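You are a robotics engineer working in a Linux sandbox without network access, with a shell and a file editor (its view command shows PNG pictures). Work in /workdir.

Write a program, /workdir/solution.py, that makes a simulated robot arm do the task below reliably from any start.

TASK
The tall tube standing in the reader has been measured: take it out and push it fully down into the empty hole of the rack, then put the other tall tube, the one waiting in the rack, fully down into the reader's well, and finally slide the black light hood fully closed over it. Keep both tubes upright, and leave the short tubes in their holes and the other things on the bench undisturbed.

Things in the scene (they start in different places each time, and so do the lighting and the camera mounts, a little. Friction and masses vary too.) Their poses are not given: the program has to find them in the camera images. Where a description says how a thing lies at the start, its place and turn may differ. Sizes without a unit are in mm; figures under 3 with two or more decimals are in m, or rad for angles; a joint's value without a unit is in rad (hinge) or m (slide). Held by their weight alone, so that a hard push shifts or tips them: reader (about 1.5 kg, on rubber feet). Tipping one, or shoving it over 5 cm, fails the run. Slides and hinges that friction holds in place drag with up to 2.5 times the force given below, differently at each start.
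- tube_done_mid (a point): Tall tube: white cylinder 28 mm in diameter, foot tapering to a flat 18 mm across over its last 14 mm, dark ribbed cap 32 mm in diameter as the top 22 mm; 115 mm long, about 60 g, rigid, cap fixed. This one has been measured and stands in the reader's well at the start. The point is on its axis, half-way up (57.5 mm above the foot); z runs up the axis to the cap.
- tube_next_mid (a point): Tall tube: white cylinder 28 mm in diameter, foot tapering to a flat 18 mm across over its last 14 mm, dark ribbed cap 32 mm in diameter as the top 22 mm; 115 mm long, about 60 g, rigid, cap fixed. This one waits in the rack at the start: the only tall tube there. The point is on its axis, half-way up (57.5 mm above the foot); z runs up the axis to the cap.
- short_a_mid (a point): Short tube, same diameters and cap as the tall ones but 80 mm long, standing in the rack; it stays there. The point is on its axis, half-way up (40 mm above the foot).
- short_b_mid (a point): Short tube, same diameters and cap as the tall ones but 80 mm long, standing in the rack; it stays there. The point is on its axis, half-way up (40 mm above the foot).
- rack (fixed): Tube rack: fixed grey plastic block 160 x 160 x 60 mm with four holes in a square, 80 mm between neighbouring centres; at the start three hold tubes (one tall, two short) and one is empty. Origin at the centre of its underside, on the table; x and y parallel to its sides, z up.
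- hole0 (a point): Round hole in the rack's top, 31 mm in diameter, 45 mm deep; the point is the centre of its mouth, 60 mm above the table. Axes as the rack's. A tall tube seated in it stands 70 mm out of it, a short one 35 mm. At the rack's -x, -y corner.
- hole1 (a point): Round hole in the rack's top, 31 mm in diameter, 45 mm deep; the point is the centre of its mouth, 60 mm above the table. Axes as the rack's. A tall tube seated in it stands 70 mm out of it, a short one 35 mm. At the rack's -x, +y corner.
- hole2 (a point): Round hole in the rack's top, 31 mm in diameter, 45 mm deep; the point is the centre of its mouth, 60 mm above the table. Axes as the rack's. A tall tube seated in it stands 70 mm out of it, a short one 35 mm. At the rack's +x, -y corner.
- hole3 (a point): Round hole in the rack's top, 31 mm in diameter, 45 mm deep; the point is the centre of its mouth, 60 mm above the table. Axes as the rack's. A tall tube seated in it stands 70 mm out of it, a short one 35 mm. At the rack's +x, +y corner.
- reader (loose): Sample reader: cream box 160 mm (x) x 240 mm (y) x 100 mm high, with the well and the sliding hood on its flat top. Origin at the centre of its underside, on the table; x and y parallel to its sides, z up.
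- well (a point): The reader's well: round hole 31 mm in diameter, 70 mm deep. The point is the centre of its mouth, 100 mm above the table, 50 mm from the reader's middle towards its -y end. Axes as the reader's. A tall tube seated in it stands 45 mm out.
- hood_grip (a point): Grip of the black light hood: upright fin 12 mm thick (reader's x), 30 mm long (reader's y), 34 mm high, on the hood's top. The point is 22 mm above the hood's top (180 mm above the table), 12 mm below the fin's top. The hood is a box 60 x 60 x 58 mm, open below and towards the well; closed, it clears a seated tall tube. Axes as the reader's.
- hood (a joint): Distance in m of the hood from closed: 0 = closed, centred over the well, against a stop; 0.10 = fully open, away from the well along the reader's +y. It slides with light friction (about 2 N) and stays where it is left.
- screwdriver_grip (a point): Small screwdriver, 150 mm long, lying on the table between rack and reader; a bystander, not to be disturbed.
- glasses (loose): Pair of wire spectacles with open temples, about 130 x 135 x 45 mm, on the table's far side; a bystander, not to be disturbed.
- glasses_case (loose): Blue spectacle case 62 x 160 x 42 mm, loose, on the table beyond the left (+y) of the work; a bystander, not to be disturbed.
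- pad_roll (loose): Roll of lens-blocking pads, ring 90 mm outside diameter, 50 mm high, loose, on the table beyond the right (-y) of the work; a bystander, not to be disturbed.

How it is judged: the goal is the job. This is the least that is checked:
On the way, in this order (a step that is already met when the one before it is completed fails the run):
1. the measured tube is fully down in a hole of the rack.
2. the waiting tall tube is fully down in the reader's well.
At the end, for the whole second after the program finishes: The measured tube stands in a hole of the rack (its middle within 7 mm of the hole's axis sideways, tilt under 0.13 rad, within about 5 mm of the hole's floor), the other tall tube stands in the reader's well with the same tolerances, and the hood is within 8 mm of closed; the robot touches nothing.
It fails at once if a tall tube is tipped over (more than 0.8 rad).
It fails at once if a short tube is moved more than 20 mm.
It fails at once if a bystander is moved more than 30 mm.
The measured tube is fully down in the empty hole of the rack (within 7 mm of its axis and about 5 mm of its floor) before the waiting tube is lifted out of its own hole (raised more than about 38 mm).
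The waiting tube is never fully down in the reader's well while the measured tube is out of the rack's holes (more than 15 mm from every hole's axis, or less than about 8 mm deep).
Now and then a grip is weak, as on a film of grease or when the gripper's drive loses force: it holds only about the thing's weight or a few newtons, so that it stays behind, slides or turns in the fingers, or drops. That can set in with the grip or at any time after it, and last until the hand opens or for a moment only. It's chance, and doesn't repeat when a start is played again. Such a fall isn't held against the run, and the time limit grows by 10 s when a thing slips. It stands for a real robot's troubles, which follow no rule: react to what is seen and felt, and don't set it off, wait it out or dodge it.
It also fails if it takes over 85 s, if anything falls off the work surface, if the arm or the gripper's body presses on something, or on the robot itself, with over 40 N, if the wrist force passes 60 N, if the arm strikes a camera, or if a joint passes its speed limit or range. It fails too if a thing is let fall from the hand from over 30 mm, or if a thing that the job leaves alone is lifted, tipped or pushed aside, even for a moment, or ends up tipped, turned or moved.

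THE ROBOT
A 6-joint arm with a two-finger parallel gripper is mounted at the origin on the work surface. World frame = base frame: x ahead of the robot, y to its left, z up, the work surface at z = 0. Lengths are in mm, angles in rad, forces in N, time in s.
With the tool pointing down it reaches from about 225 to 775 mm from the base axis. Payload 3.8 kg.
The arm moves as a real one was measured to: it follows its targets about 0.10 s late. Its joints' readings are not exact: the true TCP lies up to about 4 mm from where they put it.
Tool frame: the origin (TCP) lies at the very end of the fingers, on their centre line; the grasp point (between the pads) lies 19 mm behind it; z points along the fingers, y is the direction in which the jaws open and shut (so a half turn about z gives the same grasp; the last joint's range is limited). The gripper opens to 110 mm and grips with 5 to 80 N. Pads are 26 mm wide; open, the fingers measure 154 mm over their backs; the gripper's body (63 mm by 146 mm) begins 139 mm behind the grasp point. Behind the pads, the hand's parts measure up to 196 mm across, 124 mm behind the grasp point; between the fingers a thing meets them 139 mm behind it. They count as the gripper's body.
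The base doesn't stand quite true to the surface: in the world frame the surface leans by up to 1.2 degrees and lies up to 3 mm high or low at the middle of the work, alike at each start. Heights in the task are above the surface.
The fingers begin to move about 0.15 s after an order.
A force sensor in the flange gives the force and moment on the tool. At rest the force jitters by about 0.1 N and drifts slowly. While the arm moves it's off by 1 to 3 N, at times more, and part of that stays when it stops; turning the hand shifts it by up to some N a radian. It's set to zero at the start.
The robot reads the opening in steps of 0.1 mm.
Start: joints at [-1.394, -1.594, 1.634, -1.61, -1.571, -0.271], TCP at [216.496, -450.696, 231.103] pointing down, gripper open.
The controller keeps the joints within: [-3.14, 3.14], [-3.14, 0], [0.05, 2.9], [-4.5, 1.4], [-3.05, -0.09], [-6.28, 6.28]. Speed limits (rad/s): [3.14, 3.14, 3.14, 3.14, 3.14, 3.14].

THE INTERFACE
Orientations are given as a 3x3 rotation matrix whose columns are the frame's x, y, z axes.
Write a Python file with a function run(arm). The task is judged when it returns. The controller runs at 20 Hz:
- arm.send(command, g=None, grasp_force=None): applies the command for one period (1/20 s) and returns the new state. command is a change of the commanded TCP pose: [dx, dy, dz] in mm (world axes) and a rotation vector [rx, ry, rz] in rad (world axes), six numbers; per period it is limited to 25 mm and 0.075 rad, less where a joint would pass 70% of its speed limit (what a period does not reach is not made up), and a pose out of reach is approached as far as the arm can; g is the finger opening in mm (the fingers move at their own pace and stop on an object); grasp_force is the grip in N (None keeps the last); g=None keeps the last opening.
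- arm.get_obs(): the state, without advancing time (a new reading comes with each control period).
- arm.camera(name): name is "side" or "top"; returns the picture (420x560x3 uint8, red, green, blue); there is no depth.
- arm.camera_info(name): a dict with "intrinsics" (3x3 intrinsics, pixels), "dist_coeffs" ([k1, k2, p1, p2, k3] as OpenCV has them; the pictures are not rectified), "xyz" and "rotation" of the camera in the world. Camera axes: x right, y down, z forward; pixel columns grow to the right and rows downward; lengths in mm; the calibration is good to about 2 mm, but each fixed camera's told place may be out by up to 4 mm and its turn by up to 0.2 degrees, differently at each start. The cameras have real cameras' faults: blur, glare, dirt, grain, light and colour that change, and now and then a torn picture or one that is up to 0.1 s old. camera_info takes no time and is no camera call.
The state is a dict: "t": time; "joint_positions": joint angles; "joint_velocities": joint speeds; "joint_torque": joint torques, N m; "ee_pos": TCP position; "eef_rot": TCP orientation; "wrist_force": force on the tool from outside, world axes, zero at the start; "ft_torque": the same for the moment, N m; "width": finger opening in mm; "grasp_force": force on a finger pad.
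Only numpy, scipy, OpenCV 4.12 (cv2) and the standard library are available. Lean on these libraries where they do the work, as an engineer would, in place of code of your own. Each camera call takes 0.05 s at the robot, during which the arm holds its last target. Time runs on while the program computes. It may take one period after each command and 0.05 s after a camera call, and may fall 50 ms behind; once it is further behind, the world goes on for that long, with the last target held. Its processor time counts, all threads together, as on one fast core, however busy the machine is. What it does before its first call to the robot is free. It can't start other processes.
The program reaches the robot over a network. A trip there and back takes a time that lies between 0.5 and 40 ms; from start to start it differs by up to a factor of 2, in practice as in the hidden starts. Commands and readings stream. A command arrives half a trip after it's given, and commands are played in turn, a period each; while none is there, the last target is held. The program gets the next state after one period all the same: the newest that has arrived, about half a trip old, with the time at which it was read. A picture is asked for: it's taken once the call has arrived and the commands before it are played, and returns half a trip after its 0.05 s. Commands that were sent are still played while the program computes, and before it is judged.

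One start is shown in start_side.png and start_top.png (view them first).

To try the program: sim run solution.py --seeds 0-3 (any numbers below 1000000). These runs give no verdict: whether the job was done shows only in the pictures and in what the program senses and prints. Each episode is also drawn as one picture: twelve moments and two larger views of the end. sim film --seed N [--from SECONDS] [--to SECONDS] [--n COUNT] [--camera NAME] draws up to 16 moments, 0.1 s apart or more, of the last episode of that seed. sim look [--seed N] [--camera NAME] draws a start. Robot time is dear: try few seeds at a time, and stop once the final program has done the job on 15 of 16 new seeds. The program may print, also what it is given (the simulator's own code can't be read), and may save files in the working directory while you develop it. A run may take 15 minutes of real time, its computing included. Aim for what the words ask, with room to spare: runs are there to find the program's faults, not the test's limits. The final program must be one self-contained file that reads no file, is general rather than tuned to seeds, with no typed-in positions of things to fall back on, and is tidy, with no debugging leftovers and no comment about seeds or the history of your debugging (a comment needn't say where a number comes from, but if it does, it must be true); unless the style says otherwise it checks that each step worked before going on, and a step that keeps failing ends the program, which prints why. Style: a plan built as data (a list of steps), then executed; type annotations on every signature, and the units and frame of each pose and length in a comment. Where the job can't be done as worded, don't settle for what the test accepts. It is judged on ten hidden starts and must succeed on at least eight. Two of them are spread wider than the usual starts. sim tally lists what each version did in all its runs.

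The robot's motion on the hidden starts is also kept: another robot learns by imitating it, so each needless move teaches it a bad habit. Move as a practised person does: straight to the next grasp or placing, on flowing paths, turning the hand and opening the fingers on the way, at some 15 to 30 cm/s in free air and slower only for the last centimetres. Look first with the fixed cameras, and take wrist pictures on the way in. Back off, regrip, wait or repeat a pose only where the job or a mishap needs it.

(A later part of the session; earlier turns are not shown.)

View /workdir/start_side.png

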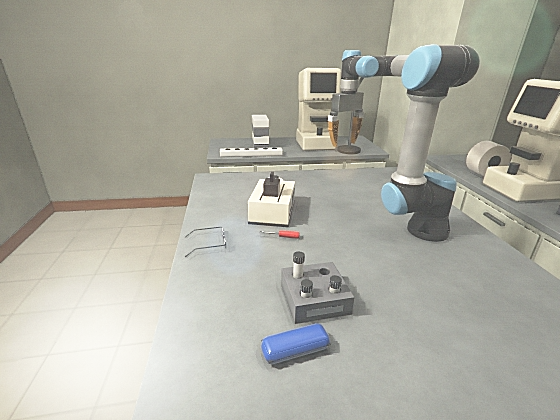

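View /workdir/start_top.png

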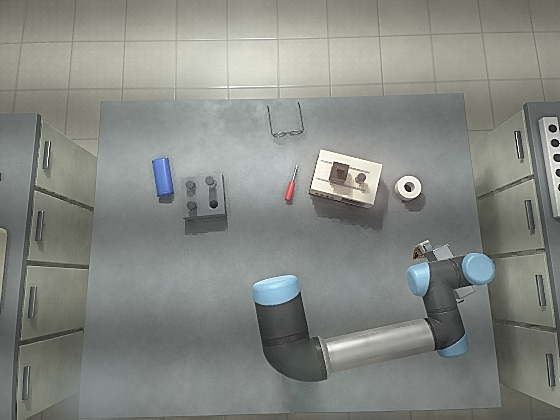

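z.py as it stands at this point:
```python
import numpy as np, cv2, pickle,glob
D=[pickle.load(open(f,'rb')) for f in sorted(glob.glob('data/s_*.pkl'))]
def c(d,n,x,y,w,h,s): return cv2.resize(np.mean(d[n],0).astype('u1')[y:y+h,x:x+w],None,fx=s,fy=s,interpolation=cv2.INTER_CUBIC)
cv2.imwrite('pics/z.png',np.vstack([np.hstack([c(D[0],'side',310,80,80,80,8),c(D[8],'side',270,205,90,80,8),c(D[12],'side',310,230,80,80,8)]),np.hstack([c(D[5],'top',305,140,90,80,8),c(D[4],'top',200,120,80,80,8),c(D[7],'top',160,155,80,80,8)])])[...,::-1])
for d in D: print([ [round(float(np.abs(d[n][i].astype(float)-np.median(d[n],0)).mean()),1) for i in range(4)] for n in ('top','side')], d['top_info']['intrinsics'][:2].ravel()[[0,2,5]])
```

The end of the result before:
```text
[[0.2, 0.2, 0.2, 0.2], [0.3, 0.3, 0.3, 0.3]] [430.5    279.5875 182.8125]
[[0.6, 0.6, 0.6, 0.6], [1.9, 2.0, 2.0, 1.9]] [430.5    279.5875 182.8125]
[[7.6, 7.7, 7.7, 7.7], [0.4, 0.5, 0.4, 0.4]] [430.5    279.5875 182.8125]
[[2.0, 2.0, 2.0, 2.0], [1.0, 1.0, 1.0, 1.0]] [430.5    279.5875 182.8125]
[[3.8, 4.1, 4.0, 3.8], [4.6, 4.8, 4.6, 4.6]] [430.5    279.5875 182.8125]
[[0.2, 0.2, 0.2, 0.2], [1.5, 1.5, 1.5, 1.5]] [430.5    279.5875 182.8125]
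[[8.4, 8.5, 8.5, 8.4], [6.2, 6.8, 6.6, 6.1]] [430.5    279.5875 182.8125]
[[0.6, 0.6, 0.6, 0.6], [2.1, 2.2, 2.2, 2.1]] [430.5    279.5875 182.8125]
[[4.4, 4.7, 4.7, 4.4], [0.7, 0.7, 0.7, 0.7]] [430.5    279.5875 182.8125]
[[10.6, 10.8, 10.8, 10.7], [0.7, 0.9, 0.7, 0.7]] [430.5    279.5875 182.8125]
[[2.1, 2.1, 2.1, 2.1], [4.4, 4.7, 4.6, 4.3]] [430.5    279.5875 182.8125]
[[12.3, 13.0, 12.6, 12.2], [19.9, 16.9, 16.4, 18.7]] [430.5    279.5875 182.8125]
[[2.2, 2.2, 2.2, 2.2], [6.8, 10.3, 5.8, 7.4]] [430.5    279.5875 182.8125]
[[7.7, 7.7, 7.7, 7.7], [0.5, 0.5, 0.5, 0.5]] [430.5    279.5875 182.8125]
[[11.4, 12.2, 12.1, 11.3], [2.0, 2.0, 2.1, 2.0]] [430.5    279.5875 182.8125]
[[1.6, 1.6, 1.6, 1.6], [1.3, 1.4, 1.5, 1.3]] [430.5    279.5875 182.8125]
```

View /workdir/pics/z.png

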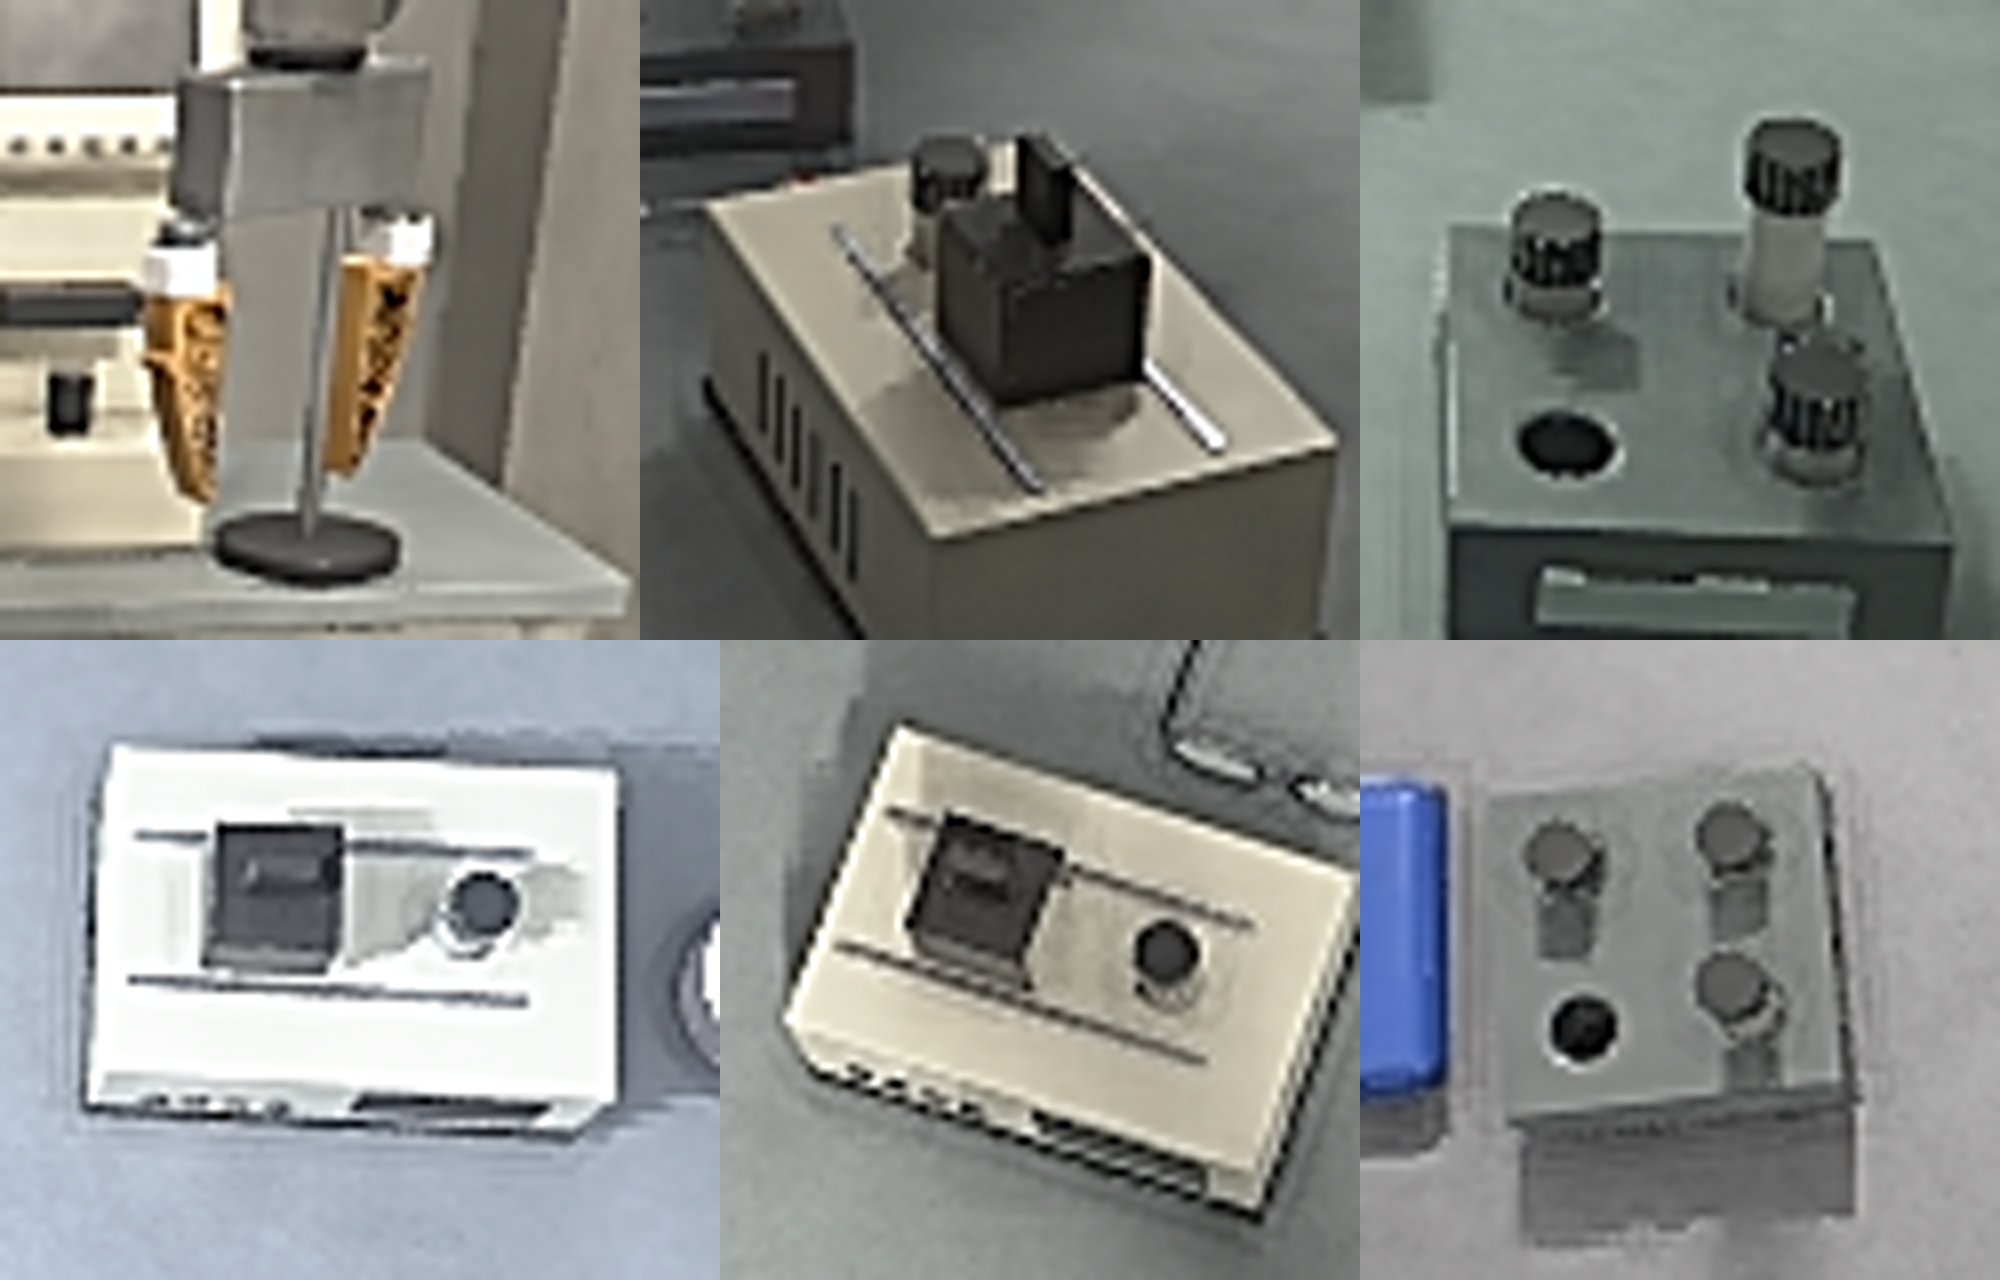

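```bash
cd /workdir; cat > vis.py <<'E'
from __future__ import annotations

import itertools
from dataclasses import dataclass, field, replace
from typing import Any, Callable, Iterator

import cv2
import numpy as np
from scipy import ndimage
from scipy.spatial.transform import Rotation

Array = np.ndarray
cv2.setNumThreads(1)

# ---------------------------------------------------------------- the cell
# The bench's surface in the world frame: z = BENCH_HEIGHT + BENCH_SLOPE . (x, y).
BENCH_HEIGHT = 0.0  # mm
BENCH_SLOPE = (0.0, 0.0)  # mm per mm
BENCH_ROT = Rotation.from_rotvec([BENCH_SLOPE[1], -BENCH_SLOPE[0], 0.0]).as_matrix()
BENCH_ORIGIN = np.array([0.0, 0.0, BENCH_HEIGHT])  # mm, world frame
UP = np.array([0.0, 0.0, 1.0])

# Sizes in mm; heights are above the bench.
TALL, SHORT = 115.0, 80.0
TUBE_RADIUS, CAP_RADIUS, CAP_HEIGHT, HOLE_RADIUS = 14.0, 16.0, 22.0, 15.5
RACK_HALF, RACK_TOP, RACK_FLOOR = 80.0, 60.0, 15.0
READER_HALF, READER_TOP, WELL_FLOOR = (80.0, 120.0), 100.0, 30.0
HOOD_HALF, HOOD_TOP, HOOD_TRAVEL = 30.0, 158.0, 100.0
FIN_HALF, FIN_TOP = (6.0, 15.0), 192.0
HOLES = np.array([[-40.0, -40.0], [-40.0, 40.0], [40.0, -40.0], [40.0, 40.0]])  # mm, rack frame
WELL = np.array([0.0, -50.0])  # mm, reader frame

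# Grid on which things are searched for: the arm's reach ahead of the base (mm, bench frame).
GRID_STEP = 4.0
GRID = np.stack(np.meshgrid(np.arange(160.0, 900.0, GRID_STEP),
                            np.arange(-640.0, 640.0, GRID_STEP), indexing="ij"), -1)


class Failure(Exception):
    """The job cannot go on; the message says why."""


def turn(yaw: float) -> Array:
    """Rotation by yaw (rad) about z."""
    c, s = np.cos(yaw), np.sin(yaw)
    return np.array([[c, -s, 0.0], [s, c, 0.0], [0.0, 0.0, 1.0]])


def at_height(xy: Array, z: float) -> Array:
    """Points (mm) from their x, y and one height."""
    xy = np.asarray(xy, float)
    return np.concatenate([xy, np.full(xy.shape[:-1] + (1,), z)], -1)


# ---------------------------------------------------------------- pictures
class View:
    """One camera's picture with its calibration, in the bench frame."""

    def __init__(self, info: dict[str, Any], frames: list[Array]) -> None:
        self.matrix = np.asarray(info["intrinsics"])
        self.distortion = np.asarray(info["dist_coeffs"])
        self.eye = BENCH_ROT.T @ (info["xyz"] - BENCH_ORIGIN)  # mm, bench frame
        self.axes = BENCH_ROT.T @ info["rotation"]
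        self.shift = np.zeros(2)  # pixels; takes up the error in the told camera pose
        greys = np.array([cv2.cvtColor(f.astype(np.float32), cv2.COLOR_RGB2GRAY) for f in frames])
        if len(frames) > 3:  # the extremes hold the tears and most of the flicker
            greys = np.sort(greys, 0)[1:-1]
        self.grey = greys.mean(0)
        self.smooth = cv2.GaussianBlur(self.grey, (0, 0), 0.7)

    def project(self, points: Array) -> Array:
        """Pixels of points (mm, bench frame); unlike cv2.projectPoints it forms no Jacobian."""
        local = (points - self.eye) @ self.axes
        flat = local[..., :2] / local[..., 2:]
        r2 = (flat ** 2).sum(-1, keepdims=True)
        k1, k2, _, _, k3 = self.distortion
        flat = flat * (1 + r2 * (k1 + r2 * (k2 + r2 * k3)))
        return flat * self.matrix.diagonal()[:2] + self.matrix[:2, 2] + self.shift

    def log_blur(self, sigma: float) -> Array:
        """Log brightness, blurred by sigma pixels."""
        return np.log(cv2.GaussianBlur(self.grey, (0, 0), sigma) + 15.0)

    def plan_view(self, image: Array, z: float) -> Array:
        """The image resampled on the search grid at height z (mm)."""
        return sample(image, self.project(at_height(GRID, z)))


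def sample(image: Array, pixels: Array) -> Array:
    """Values of the image at a two-dimensional array of pixels."""
    return cv2.remap(image, pixels.astype(np.float32), None, cv2.INTER_CUBIC,
                     borderMode=cv2.BORDER_REPLICATE)


# ---------------------------------------------------------------- shapes
@dataclass(frozen=True)
class Solid:
    """An upright box (half = two half sides) or cylinder (half = radius); mm, its owner's frame."""
    centre: Array
    half: tuple[float, ...]
    bottom: float
    top: float
    shade: int  # +1 brighter than its surroundings, -1 darker, 0 either

    def hides(self, points: Array, eye: Array) -> Array:
        """Which points lie behind it as seen from eye (all in mm, the owner's frame)."""
        ray = eye - points
        start = points[:, :2] - self.centre
        near = np.maximum((self.bottom - points[:, 2]) / ray[:, 2], 0.0)
        far = (self.top - 0.5 - points[:, 2]) / ray[:, 2]
        half = np.array(self.half) - 0.5
        if len(half) == 2:
            ends = (np.array([-half, half])[:, None] - start) / (ray[:, :2] + 1e-9)
            return np.maximum(near, ends.min(0).max(1)) < np.minimum(far, ends.max(0).min(1))
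        closest = -(start * ray[:, :2]).sum(1) / (ray[:, :2] ** 2).sum(1)
        closest = np.clip(closest, near, far)[:, None]
        return (near < far) & (np.linalg.norm(start + closest * ray[:, :2], axis=1) < half[0])

    def outline(self, eye: Array) -> Iterator[tuple[Array, Array, int]]:
        """Its edges seen from eye: pieces as two end points (mm, owner's frame) and their shade.

        The pieces run clockwise round the solid as the camera sees it.
        """
        if len(self.half) == 2:
            ring = self.centre + np.array([[1, 1], [1, -1], [-1, -1], [-1, 1]]) * self.half
        else:
            angles = np.arctan2(*(eye[:2] - self.centre)[::-1]) - np.arange(12) * np.pi / 6
            ring = self.centre + self.half[0] * np.stack([np.cos(angles), np.sin(angles)], 1)
        after = np.roll(ring, -1, 0)
        outward = (after - ring) @ np.array([[0.0, 1.0], [-1.0, 0.0]])
        facing = ((eye[:2] - ring) * outward).sum(1) > 0
        for i, (a, b) in enumerate(zip(ring, after)):
            a0, b0, a1, b1 = (np.append(p, z) for z in (self.bottom, self.top) for p in (a, b))
            if not facing[i] or self.bottom == self.top:
                yield a1, b1, self.shade
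            elif self.top - self.bottom > 50 and self.shade >= 0 and len(self.half) == 2:
                yield a1, b1, self.shade
            elif self.shade < 0:
                yield a0, b0, self.shade
            if facing[i] != facing[i - 1] and self.top > self.bottom:
                yield (a1, a0, self.shade) if facing[i] else (a0, a1, self.shade)


def tube_solids(centre: Array, mouth: float, top: float) -> list[Solid]:
    """The part of a tube that stands out of a hole (mm)."""
    return [Solid(centre, (TUBE_RADIUS,), mouth, top - CAP_HEIGHT, 0),
            Solid(centre, (CAP_RADIUS,), top - CAP_HEIGHT, top, -1)]


@dataclass
class Thing:
    """The rack or the reader."""
    pose: Array  # x, y (mm) and yaw (rad), bench frame
    solids: list[Solid]

    def to_bench(self, points: Array) -> Array:
        """Points of its own frame in the bench frame (mm)."""
        return points @ turn(self.pose[2]).T + at_height(self.pose[:2], 0.0)

    def from_bench(self, points: Array) -> Array:
        """Points of the bench frame in its own frame (mm)."""
        return (points - at_height(self.pose[:2], 0.0)) @ turn(self.pose[2])


def rack_solids(empty: int, tall: int) -> list[Solid]:
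    """The rack, given which hole is empty and which holds the tall tube."""
    solids = [Solid(np.zeros(2), (RACK_HALF, RACK_HALF), 0.0, RACK_TOP, 0),
              Solid(HOLES[empty], (HOLE_RADIUS,), RACK_TOP, RACK_TOP, -1)]
    for i in {0, 1, 2, 3} - {empty}:
        solids += tube_solids(HOLES[i], RACK_TOP, RACK_FLOOR + (TALL if i == tall else SHORT))
    return solids


def reader_solids(hood: float) -> list[Solid]:
    """The reader with a tube in its well and the hood open by hood (mm)."""
    centre = WELL + [0.0, hood]
    return [Solid(np.zeros(2), READER_HALF, 10.0, READER_TOP, 1),
            Solid(centre, (HOOD_HALF, HOOD_HALF), READER_TOP, HOOD_TOP, -1),
            Solid(centre, FIN_HALF, HOOD_TOP, FIN_TOP, -1),
            *tube_solids(WELL, READER_TOP, WELL_FLOOR + TALL)]


class Edges:
    """The edges of one thing that one view sees, cut into short pieces."""
    PIECE = 12.0  # mm
    STEP = 0.25  # pixels between the samples of a profile

    def __init__(self, view: View, thing: Thing, others: list[Thing]) -> None:
        eye = thing.from_bench(view.eye)
        pieces, shades = [], []
        for solid in thing.solids:
            for a, b, shade in solid.outline(eye):
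                count = max(1, round(np.linalg.norm(b - a) / self.PIECE))
                along = (np.arange(count)[:, None] + [0.17, 0.5, 0.83]) / count
                pieces.append(a + along[..., None] * (b - a))
                shades += [shade] * count
        points = np.concatenate(pieces)  # mm, the thing's frame; three to a piece
        middles = thing.to_bench(points[:, 1])
        pixels = view.project(thing.to_bench(points))
        length = np.linalg.norm(pixels[:, 2] - pixels[:, 0], axis=1) * 1.5
        seen = length > 0.7
        for owner in [thing, *others]:
            local, local_eye = owner.from_bench(middles), owner.from_bench(view.eye)
            for solid in owner.solids:
                seen &= ~solid.hides(local, local_eye)
        self.view, self.thing = view, thing
        self.points, self.shades, self.length = points[seen], np.array(shades)[seen], length[seen]

    def profiles(self, reach: float) -> tuple[Array, Array, Array]:
        """Offsets across the pieces (pixels), each piece's contrast at them, and their normals."""
        pixels = self.view.project(self.thing.to_bench(self.points))
        along = pixels[:, 2] - pixels[:, 0]
        normals = along[:, ::-1] * [-1, 1] / np.linalg.norm(along, axis=1, keepdims=True)
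        offsets = np.arange(-reach - 0.5, reach + 0.51, self.STEP)
        taps = pixels[:, :, None] + offsets[:, None] * normals[:, None, None]
        values = sample(self.view.smooth, taps.reshape(len(taps), -1, 2))
        values = values.reshape(len(taps), 3, -1).mean(1)
        contrast = (values[:, 4:] - values[:, :-4]) / (values.mean(1, keepdims=True) + 15.0)
        shades = self.shades[:, None]
        return offsets[2:-2], np.where(shades == 0, np.abs(contrast), contrast * shades), normals

    def support(self) -> float:
        """How well the picture bears the edges out, in pixels of outline."""
        contrast = self.profiles(0.5)[1].max(1)
        return float(self.length @ (np.tanh(contrast / 0.15) - 0.25))

    def measure(self, reach: float) -> tuple[Array, Array, Array]:
        """Per piece: offset to the picture's edge (pixels), weight, and d(offset)/d(pose, shift)."""
        offsets, contrast, normals = self.profiles(reach + 0.5)
        peaks = (contrast[:, 1:-1] >= contrast[:, :-2]) & (contrast[:, 1:-1] > contrast[:, 2:])
        merit = contrast[:, 1:-1] * peaks * np.exp(-0.5 * (offsets[1:-1] / reach) ** 2)
        rows, best = np.arange(len(merit)), merit.argmax(1) + 1
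        low, mid, high = (contrast[rows, best + k] for k in (-1, 0, 1))
        fine = np.clip(0.5 * (high - low) / np.maximum(2 * mid - low - high, 1e-9), -0.5, 0.5)
        weight = self.length / 3 * np.tanh(np.maximum(merit.max(1), 0.0) / 0.1) ** 2
        middles = self.thing.to_bench(self.points[:, 1])
        swing = np.cross(UP, middles - at_height(self.thing.pose[:2], 0.0)) / 100
        base = self.view.project(middles)
        slopes = [((self.view.project(middles + move) - base) * normals).sum(1)
                  for move in ([1.0, 0.0, 0.0], [0.0, 1.0, 0.0], swing)]
        slopes = np.column_stack([*slopes, normals]) * [1, 1, 100, 1, 1]
        return offsets[best] + fine * self.STEP, weight, slopes


def fit(views: list[View], things: list[Thing], others: list[Thing], reaches: list[float],
        shift_sigma: float = 1e-3) -> float:
    """Move things onto the pictures' edges and return their support.

    Others only hide edges. Each view may shift by about shift_sigma pixels.
    """
    edges = [(i, j, Edges(view, thing, [t for t in things + others if t is not thing]))
             for i, thing in enumerate(things) for j, view in enumerate(views)]
    first_shift = 3 * len(things)
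    prior = np.array([1e-2, 1e-2, 1e2] * len(things) + [shift_sigma ** -2] * 2 * len(views))
    for reach in reaches:
        normal, pull = np.diag(prior), np.zeros(len(prior))
        if shift_sigma > 0.1:
            pull[first_shift:] = -prior[first_shift:] * np.concatenate([v.shift for v in views])
        for i, j, edge in edges:
            offset, weight, slopes = edge.measure(reach)
            weight = weight / (1 + (offset / (0.5 * reach)) ** 2)
            columns = np.r_[3 * i:3 * i + 3, first_shift + 2 * j:first_shift + 2 * j + 2]
            normal[np.ix_(columns, columns)] += slopes.T @ (weight[:, None] * slopes)
            pull[columns] += slopes.T @ (weight * offset)
        step = np.linalg.solve(normal, pull)
        for thing, change in zip(things, step[:first_shift].reshape(-1, 3)):
            thing.pose = thing.pose + change
        for view, change in zip(views, step[first_shift:].reshape(-1, 2)):
            view.shift = view.shift + change
    return sum(edge.support() for _, _, edge in edges)


# ---------------------------------------------------------------- search
def shifted(plan: Array, offset: Array, yaw: float) -> Array:
    """For each grid place, the plan view's value at offset (mm) in a frame turned by yaw (rad)."""
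    di, dj = turn(yaw)[:2, :2] @ offset / GRID_STEP
    return cv2.warpAffine(plan, np.array([[1.0, 0.0, -round(dj)], [0.0, 1.0, -round(di)]]),
                          plan.shape[::-1], flags=cv2.INTER_NEAREST, borderMode=cv2.BORDER_REPLICATE)


def best_poses(scores: Array, yaws: Array, count: int) -> list[Array]:
    """Poses (mm, rad; bench frame) of the highest separate peaks of scores[yaw, x, y]."""
    best = scores.max(0)
    peaks = np.argwhere(best == ndimage.maximum_filter(best, 5))
    peaks = peaks[np.argsort(-best[tuple(peaks.T)])[:count]]
    return [np.append(GRID[i, j], yaws[scores[:, i, j].argmax()]) for i, j in peaks]


def find_reader(top: View, side: View) -> Thing:
    """Find a bright slab that carries a dark hood and a dark cap."""
    light = top.log_blur(1.5)
    slab, hood, cap = (top.plan_view(light, z) for z in (READER_TOP, 140.0, WELL_FLOOR + TALL))
    rim = np.array([[x, y] for x in (-62.0, 62.0) for y in (-100.0, -35.0, 35.0, 100.0)])
    beyond = np.array([[x * 105.0, y * 70.0] for x in (-1, 1) for y in (-1, 1)]
                      + [[x * 45.0, y * 145.0] for x in (-1, 1) for y in (-1, 1)])
    yaws = np.radians(np.arange(-180, 180, 8))
    scores = []
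    for yaw in yaws:
        inside = np.array([shifted(slab, p, yaw) for p in rim])
        outside = np.mean([shifted(slab, p, yaw) for p in beyond], 0)
        dark = shifted(hood, WELL + [0.0, HOOD_TRAVEL], yaw) + shifted(cap, WELL, yaw)
        scores.append(2 * inside.mean(0) + inside.min(0) - outside - dark)
    readers = [Thing(pose, reader_solids(HOOD_TRAVEL))
               for pose in best_poses(np.array(scores), yaws, 5)]
    return max(readers, key=lambda reader: fit([top, side], [reader], [], [4, 4, 3, 2, 1.5]))


def find_rack(top: View, side: View, reader: Thing) -> tuple[Thing, int, int, list]:
    """Find a square of four dark spots; returns the rack, its empty hole and the tall tube's."""
    heights = (RACK_TOP, RACK_FLOOR + TALL - 6, RACK_FLOOR + SHORT - 6)
    plans = np.zeros((3, *GRID.shape[:2]), np.float32)
    for view, share in ((top, 1.0), (side, 0.6)):
        spots = np.tanh((view.log_blur(5.0) - view.log_blur(2.0)) / 0.15)
        plans += share * np.array([view.plan_view(spots, z) for z in heights])
    on_reader = np.abs(reader.from_bench(at_height(GRID, 0.0))[..., :2]) < np.add(READER_HALF, 20)
    plans[:, on_reader.all(-1)] = -1.0
    layouts = list(itertools.permutations(range(4), 2))
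    yaws = np.radians(np.arange(-45, 45, 6))
    scores = []
    for yaw in yaws:
        hole, tall, short = ([shifted(plan, p, yaw) for p in HOLES] for plan in plans)
        scores.append(sum(short) + np.max([hole[e] - short[e] + tall[t] - short[t]
                                           for e, t in layouts], 0))
    views, trials = [top, side], []
    for pose in best_poses(np.array(scores), yaws, 4):
        places = np.rint((pose[:2] + HOLES @ turn(pose[2])[:2, :2].T - GRID[0, 0]) / GRID_STEP)
        hole, tall, short = plans[:, *np.clip(places, 0, np.subtract(GRID.shape[:2], 1)).astype(int).T]
        e, t = max(layouts, key=lambda l: hole[l[0]] - short[l[0]] + tall[l[1]] - short[l[1]])
        rack = Thing(pose, rack_solids(e, t))
        trials.append((fit(views, [rack], [reader], [3, 3, 2, 1.5]), rack.pose))
    pose = max(trials, key=lambda trial: trial[0])[1]
    racks = {layout: Thing(pose, rack_solids(*layout)) for layout in layouts}
    sc = {l: fit(views, [racks[l]], [reader], [2, 1.5, 1]) for l in layouts}
    layout = max(layouts, key=sc.get)
    return racks[layout], *layout, [[round(t[0]) for t in trials], sorted(round(s) for s in sc.values())[::-1][:3]]
E
cat > tv.py <<'E'
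import pickle,glob,time,sys
from vis import *
D=[pickle.load(open(f,'rb')) for f in sorted(glob.glob('data/s_*.pkl'))]
np.set_printoptions(precision=2,suppress=True,linewidth=200)
rows=[]
for k,d in enumerate(D):
    t=time.process_time()
    top,side=(View(d[n+'_info'],d[n]) for n in('top','side'))
    r=find_reader(top,side); t1=time.process_time()
    fit([top,side],[r],[],[2,1.5,1],1.0)
    ra,e,ta,dbg=find_rack(top,side,r)
    s=fit([top,side],[r,ra],[],[2,1.5,1,1,1],1.0)
    print(k,r.pose,ra.pose,e,ta,dbg,round(s),top.shift,side.shift,'%.2f %.2f'%(t1-t,time.process_time()-t1))
    row=[]
    for v in (top,side):
      for th,o in((r,ra),(ra,r)):
        c=v.project(th.to_bench(np.array([0,0,70.]))); S=3.5 if th is r else 4.5
        M=np.array([[S,0,160-S*c[0]],[0,S,160-S*c[1]]])
        im=cv2.warpAffine(v.grey,M,(320,320),flags=cv2.INTER_CUBIC); im=cv2.normalize(im,None,0,255,cv2.NORM_MINMAX).astype('u1'); im=cv2.cvtColor(im,cv2.COLOR_GRAY2BGR)
        E=Edges(v,th,[o])
        for p,sh in zip(v.project(th.to_bench(E.points[:,1])),E.shades): cv2.circle(im,tuple(((S*(p-c)+160)*16).astype(int)),16,[(0,255,0),(255,0,0),(0,0,255)][sh],-1,cv2.LINE_AA,4)
        row.append(im)
    rows.append(np.hstack(row))
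for i in range(0,len(rows),8):
    R=rows[i:i+8]
    cv2.imwrite('pics/fit%d.png'%(i//8),np.hstack([np.vstack(R[:4]),np.vstack(R[4:])]))
E
OMP_NUM_THREADS=1 python3 tv.py
```

View /workdir/pics/fit0.png

View /workdir/pics/fit1.png

```text
0 [438.03 273.34   2.85] [491.34 -84.11   0.14] 3 2 [[225, 35, 54, 42], [225, 176, 174]] 411 [ 0.25 -0.77] [0.17 1.02] 0.20 0.23
1 [ 573.94 -285.93    0.27] [469.27 129.56  -0.06] 2 1 [[237, 34, -2, 47], [236, 196, 193]] 546 [-1.4   0.67] [-0.93  0.54] 0.19 0.23
2 [398.63 243.55  -0.25] [ 635.24 -108.44   -0.27] 2 1 [[188, 27, 13, 40], [185, 145, 131]] 603 [ 0.64 -0.13] [-0.17  1.25] 0.19 0.23
3 [ 570.6  -243.77    0.05] [575.68 131.5   -0.21] 1 0 [[259, 114, 38, 31], [264, 210, 208]] 535 [ 0.21 -0.46] [-0.13  0.54] 0.19 0.24
4 [653.29 177.25  -0.25] [ 606.9  -276.37   -0.2 ] 0 1 [[167, 46, 24, 22], [188, 168, 153]] 583 [-0.44  0.22] [-1.25  1.97] 0.19 0.23
5 [ 563.28 -249.94    3.  ] [526.77 336.93  -0.27] 1 2 [[252, 44, 18, 12], [252, 197, 192]] 375 [-0.35 -0.25] [-0.78  0.53] 0.20 0.25
6 [592.11 178.28  -0.08] [ 613.16 -129.85   -0.1 ] 2 0 [[233, 53, 96, 48], [232, 182, 180]] 598 [0.01 0.13] [-0.19  1.  ] 0.18 0.25
7 [508.49 -94.32   2.97] [506.97 353.25   0.19] 1 0 [[302, 5, 25, 27], [304, 246, 242]] 474 [-0.29  0.04] [-0.32  0.52] 0.20 0.24
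8 [493.54 187.18  -2.97] [ 556.56 -209.24   -0.07] 3 0 [[252, 25, 46, 3], [255, 208, 205]] 475 [-1.34 -0.82] [-0.41  0.42] 0.19 0.23
9 [ 567.9  -233.42    0.16] [623.24 232.74   0.26] 2 1 [[261, 92, 22, 29], [261, 202, 201]] 515 [-0.34 -0.84] [-0.66  2.3 ] 0.19 0.24
10 [595.95  91.24  -0.21] [ 605.65 -168.96    0.2 ] 0 2 [[219, 36, 51, 17], [218, 169, 168]] 566 [-0.21 -0.17] [-0.38  1.66] 0.19 0.23
11 [407.29 319.76  -0.29] [ 537.48 -288.58   -0.22] 0 1 [[142, 30, 19, 20], [138, 122, 117]] 463 [-1.66  0.81] [-1.15  1.04] 0.19 0.23
12 [ 524.92 -133.84    2.94] [433.46 349.92  -0.22] 3 0 [[283, 61, 40, 59], [262, 233, 229]] 492 [-0.51 -0.21] [-0.97  0.46] 0.19 0.24
13 [587.13 -70.2    2.99] [531.6  346.11  -0.29] 3 1 [[123, 325, 64, 34], [321, 278, 275]] 559 [-0.85 -1.38] [-0.14  0.15] 0.19 0.23
14 [ 654.49 -125.35   -2.93] [573.51 315.2    0.13] 3 0 [[277, 41, 10, 26], [269, 217, 216]] 396 [-1.39  0.25] [-0.49  0.68] 0.21 0.26
15 [520.33 347.18  -0.27] [ 616.25 -222.71   -0.09] 2 3 [[55, 31, -1, 179], [192, 180, 176]] 652 [-1.04 -0.43] [0.08 0.88] 0.20 0.24
```

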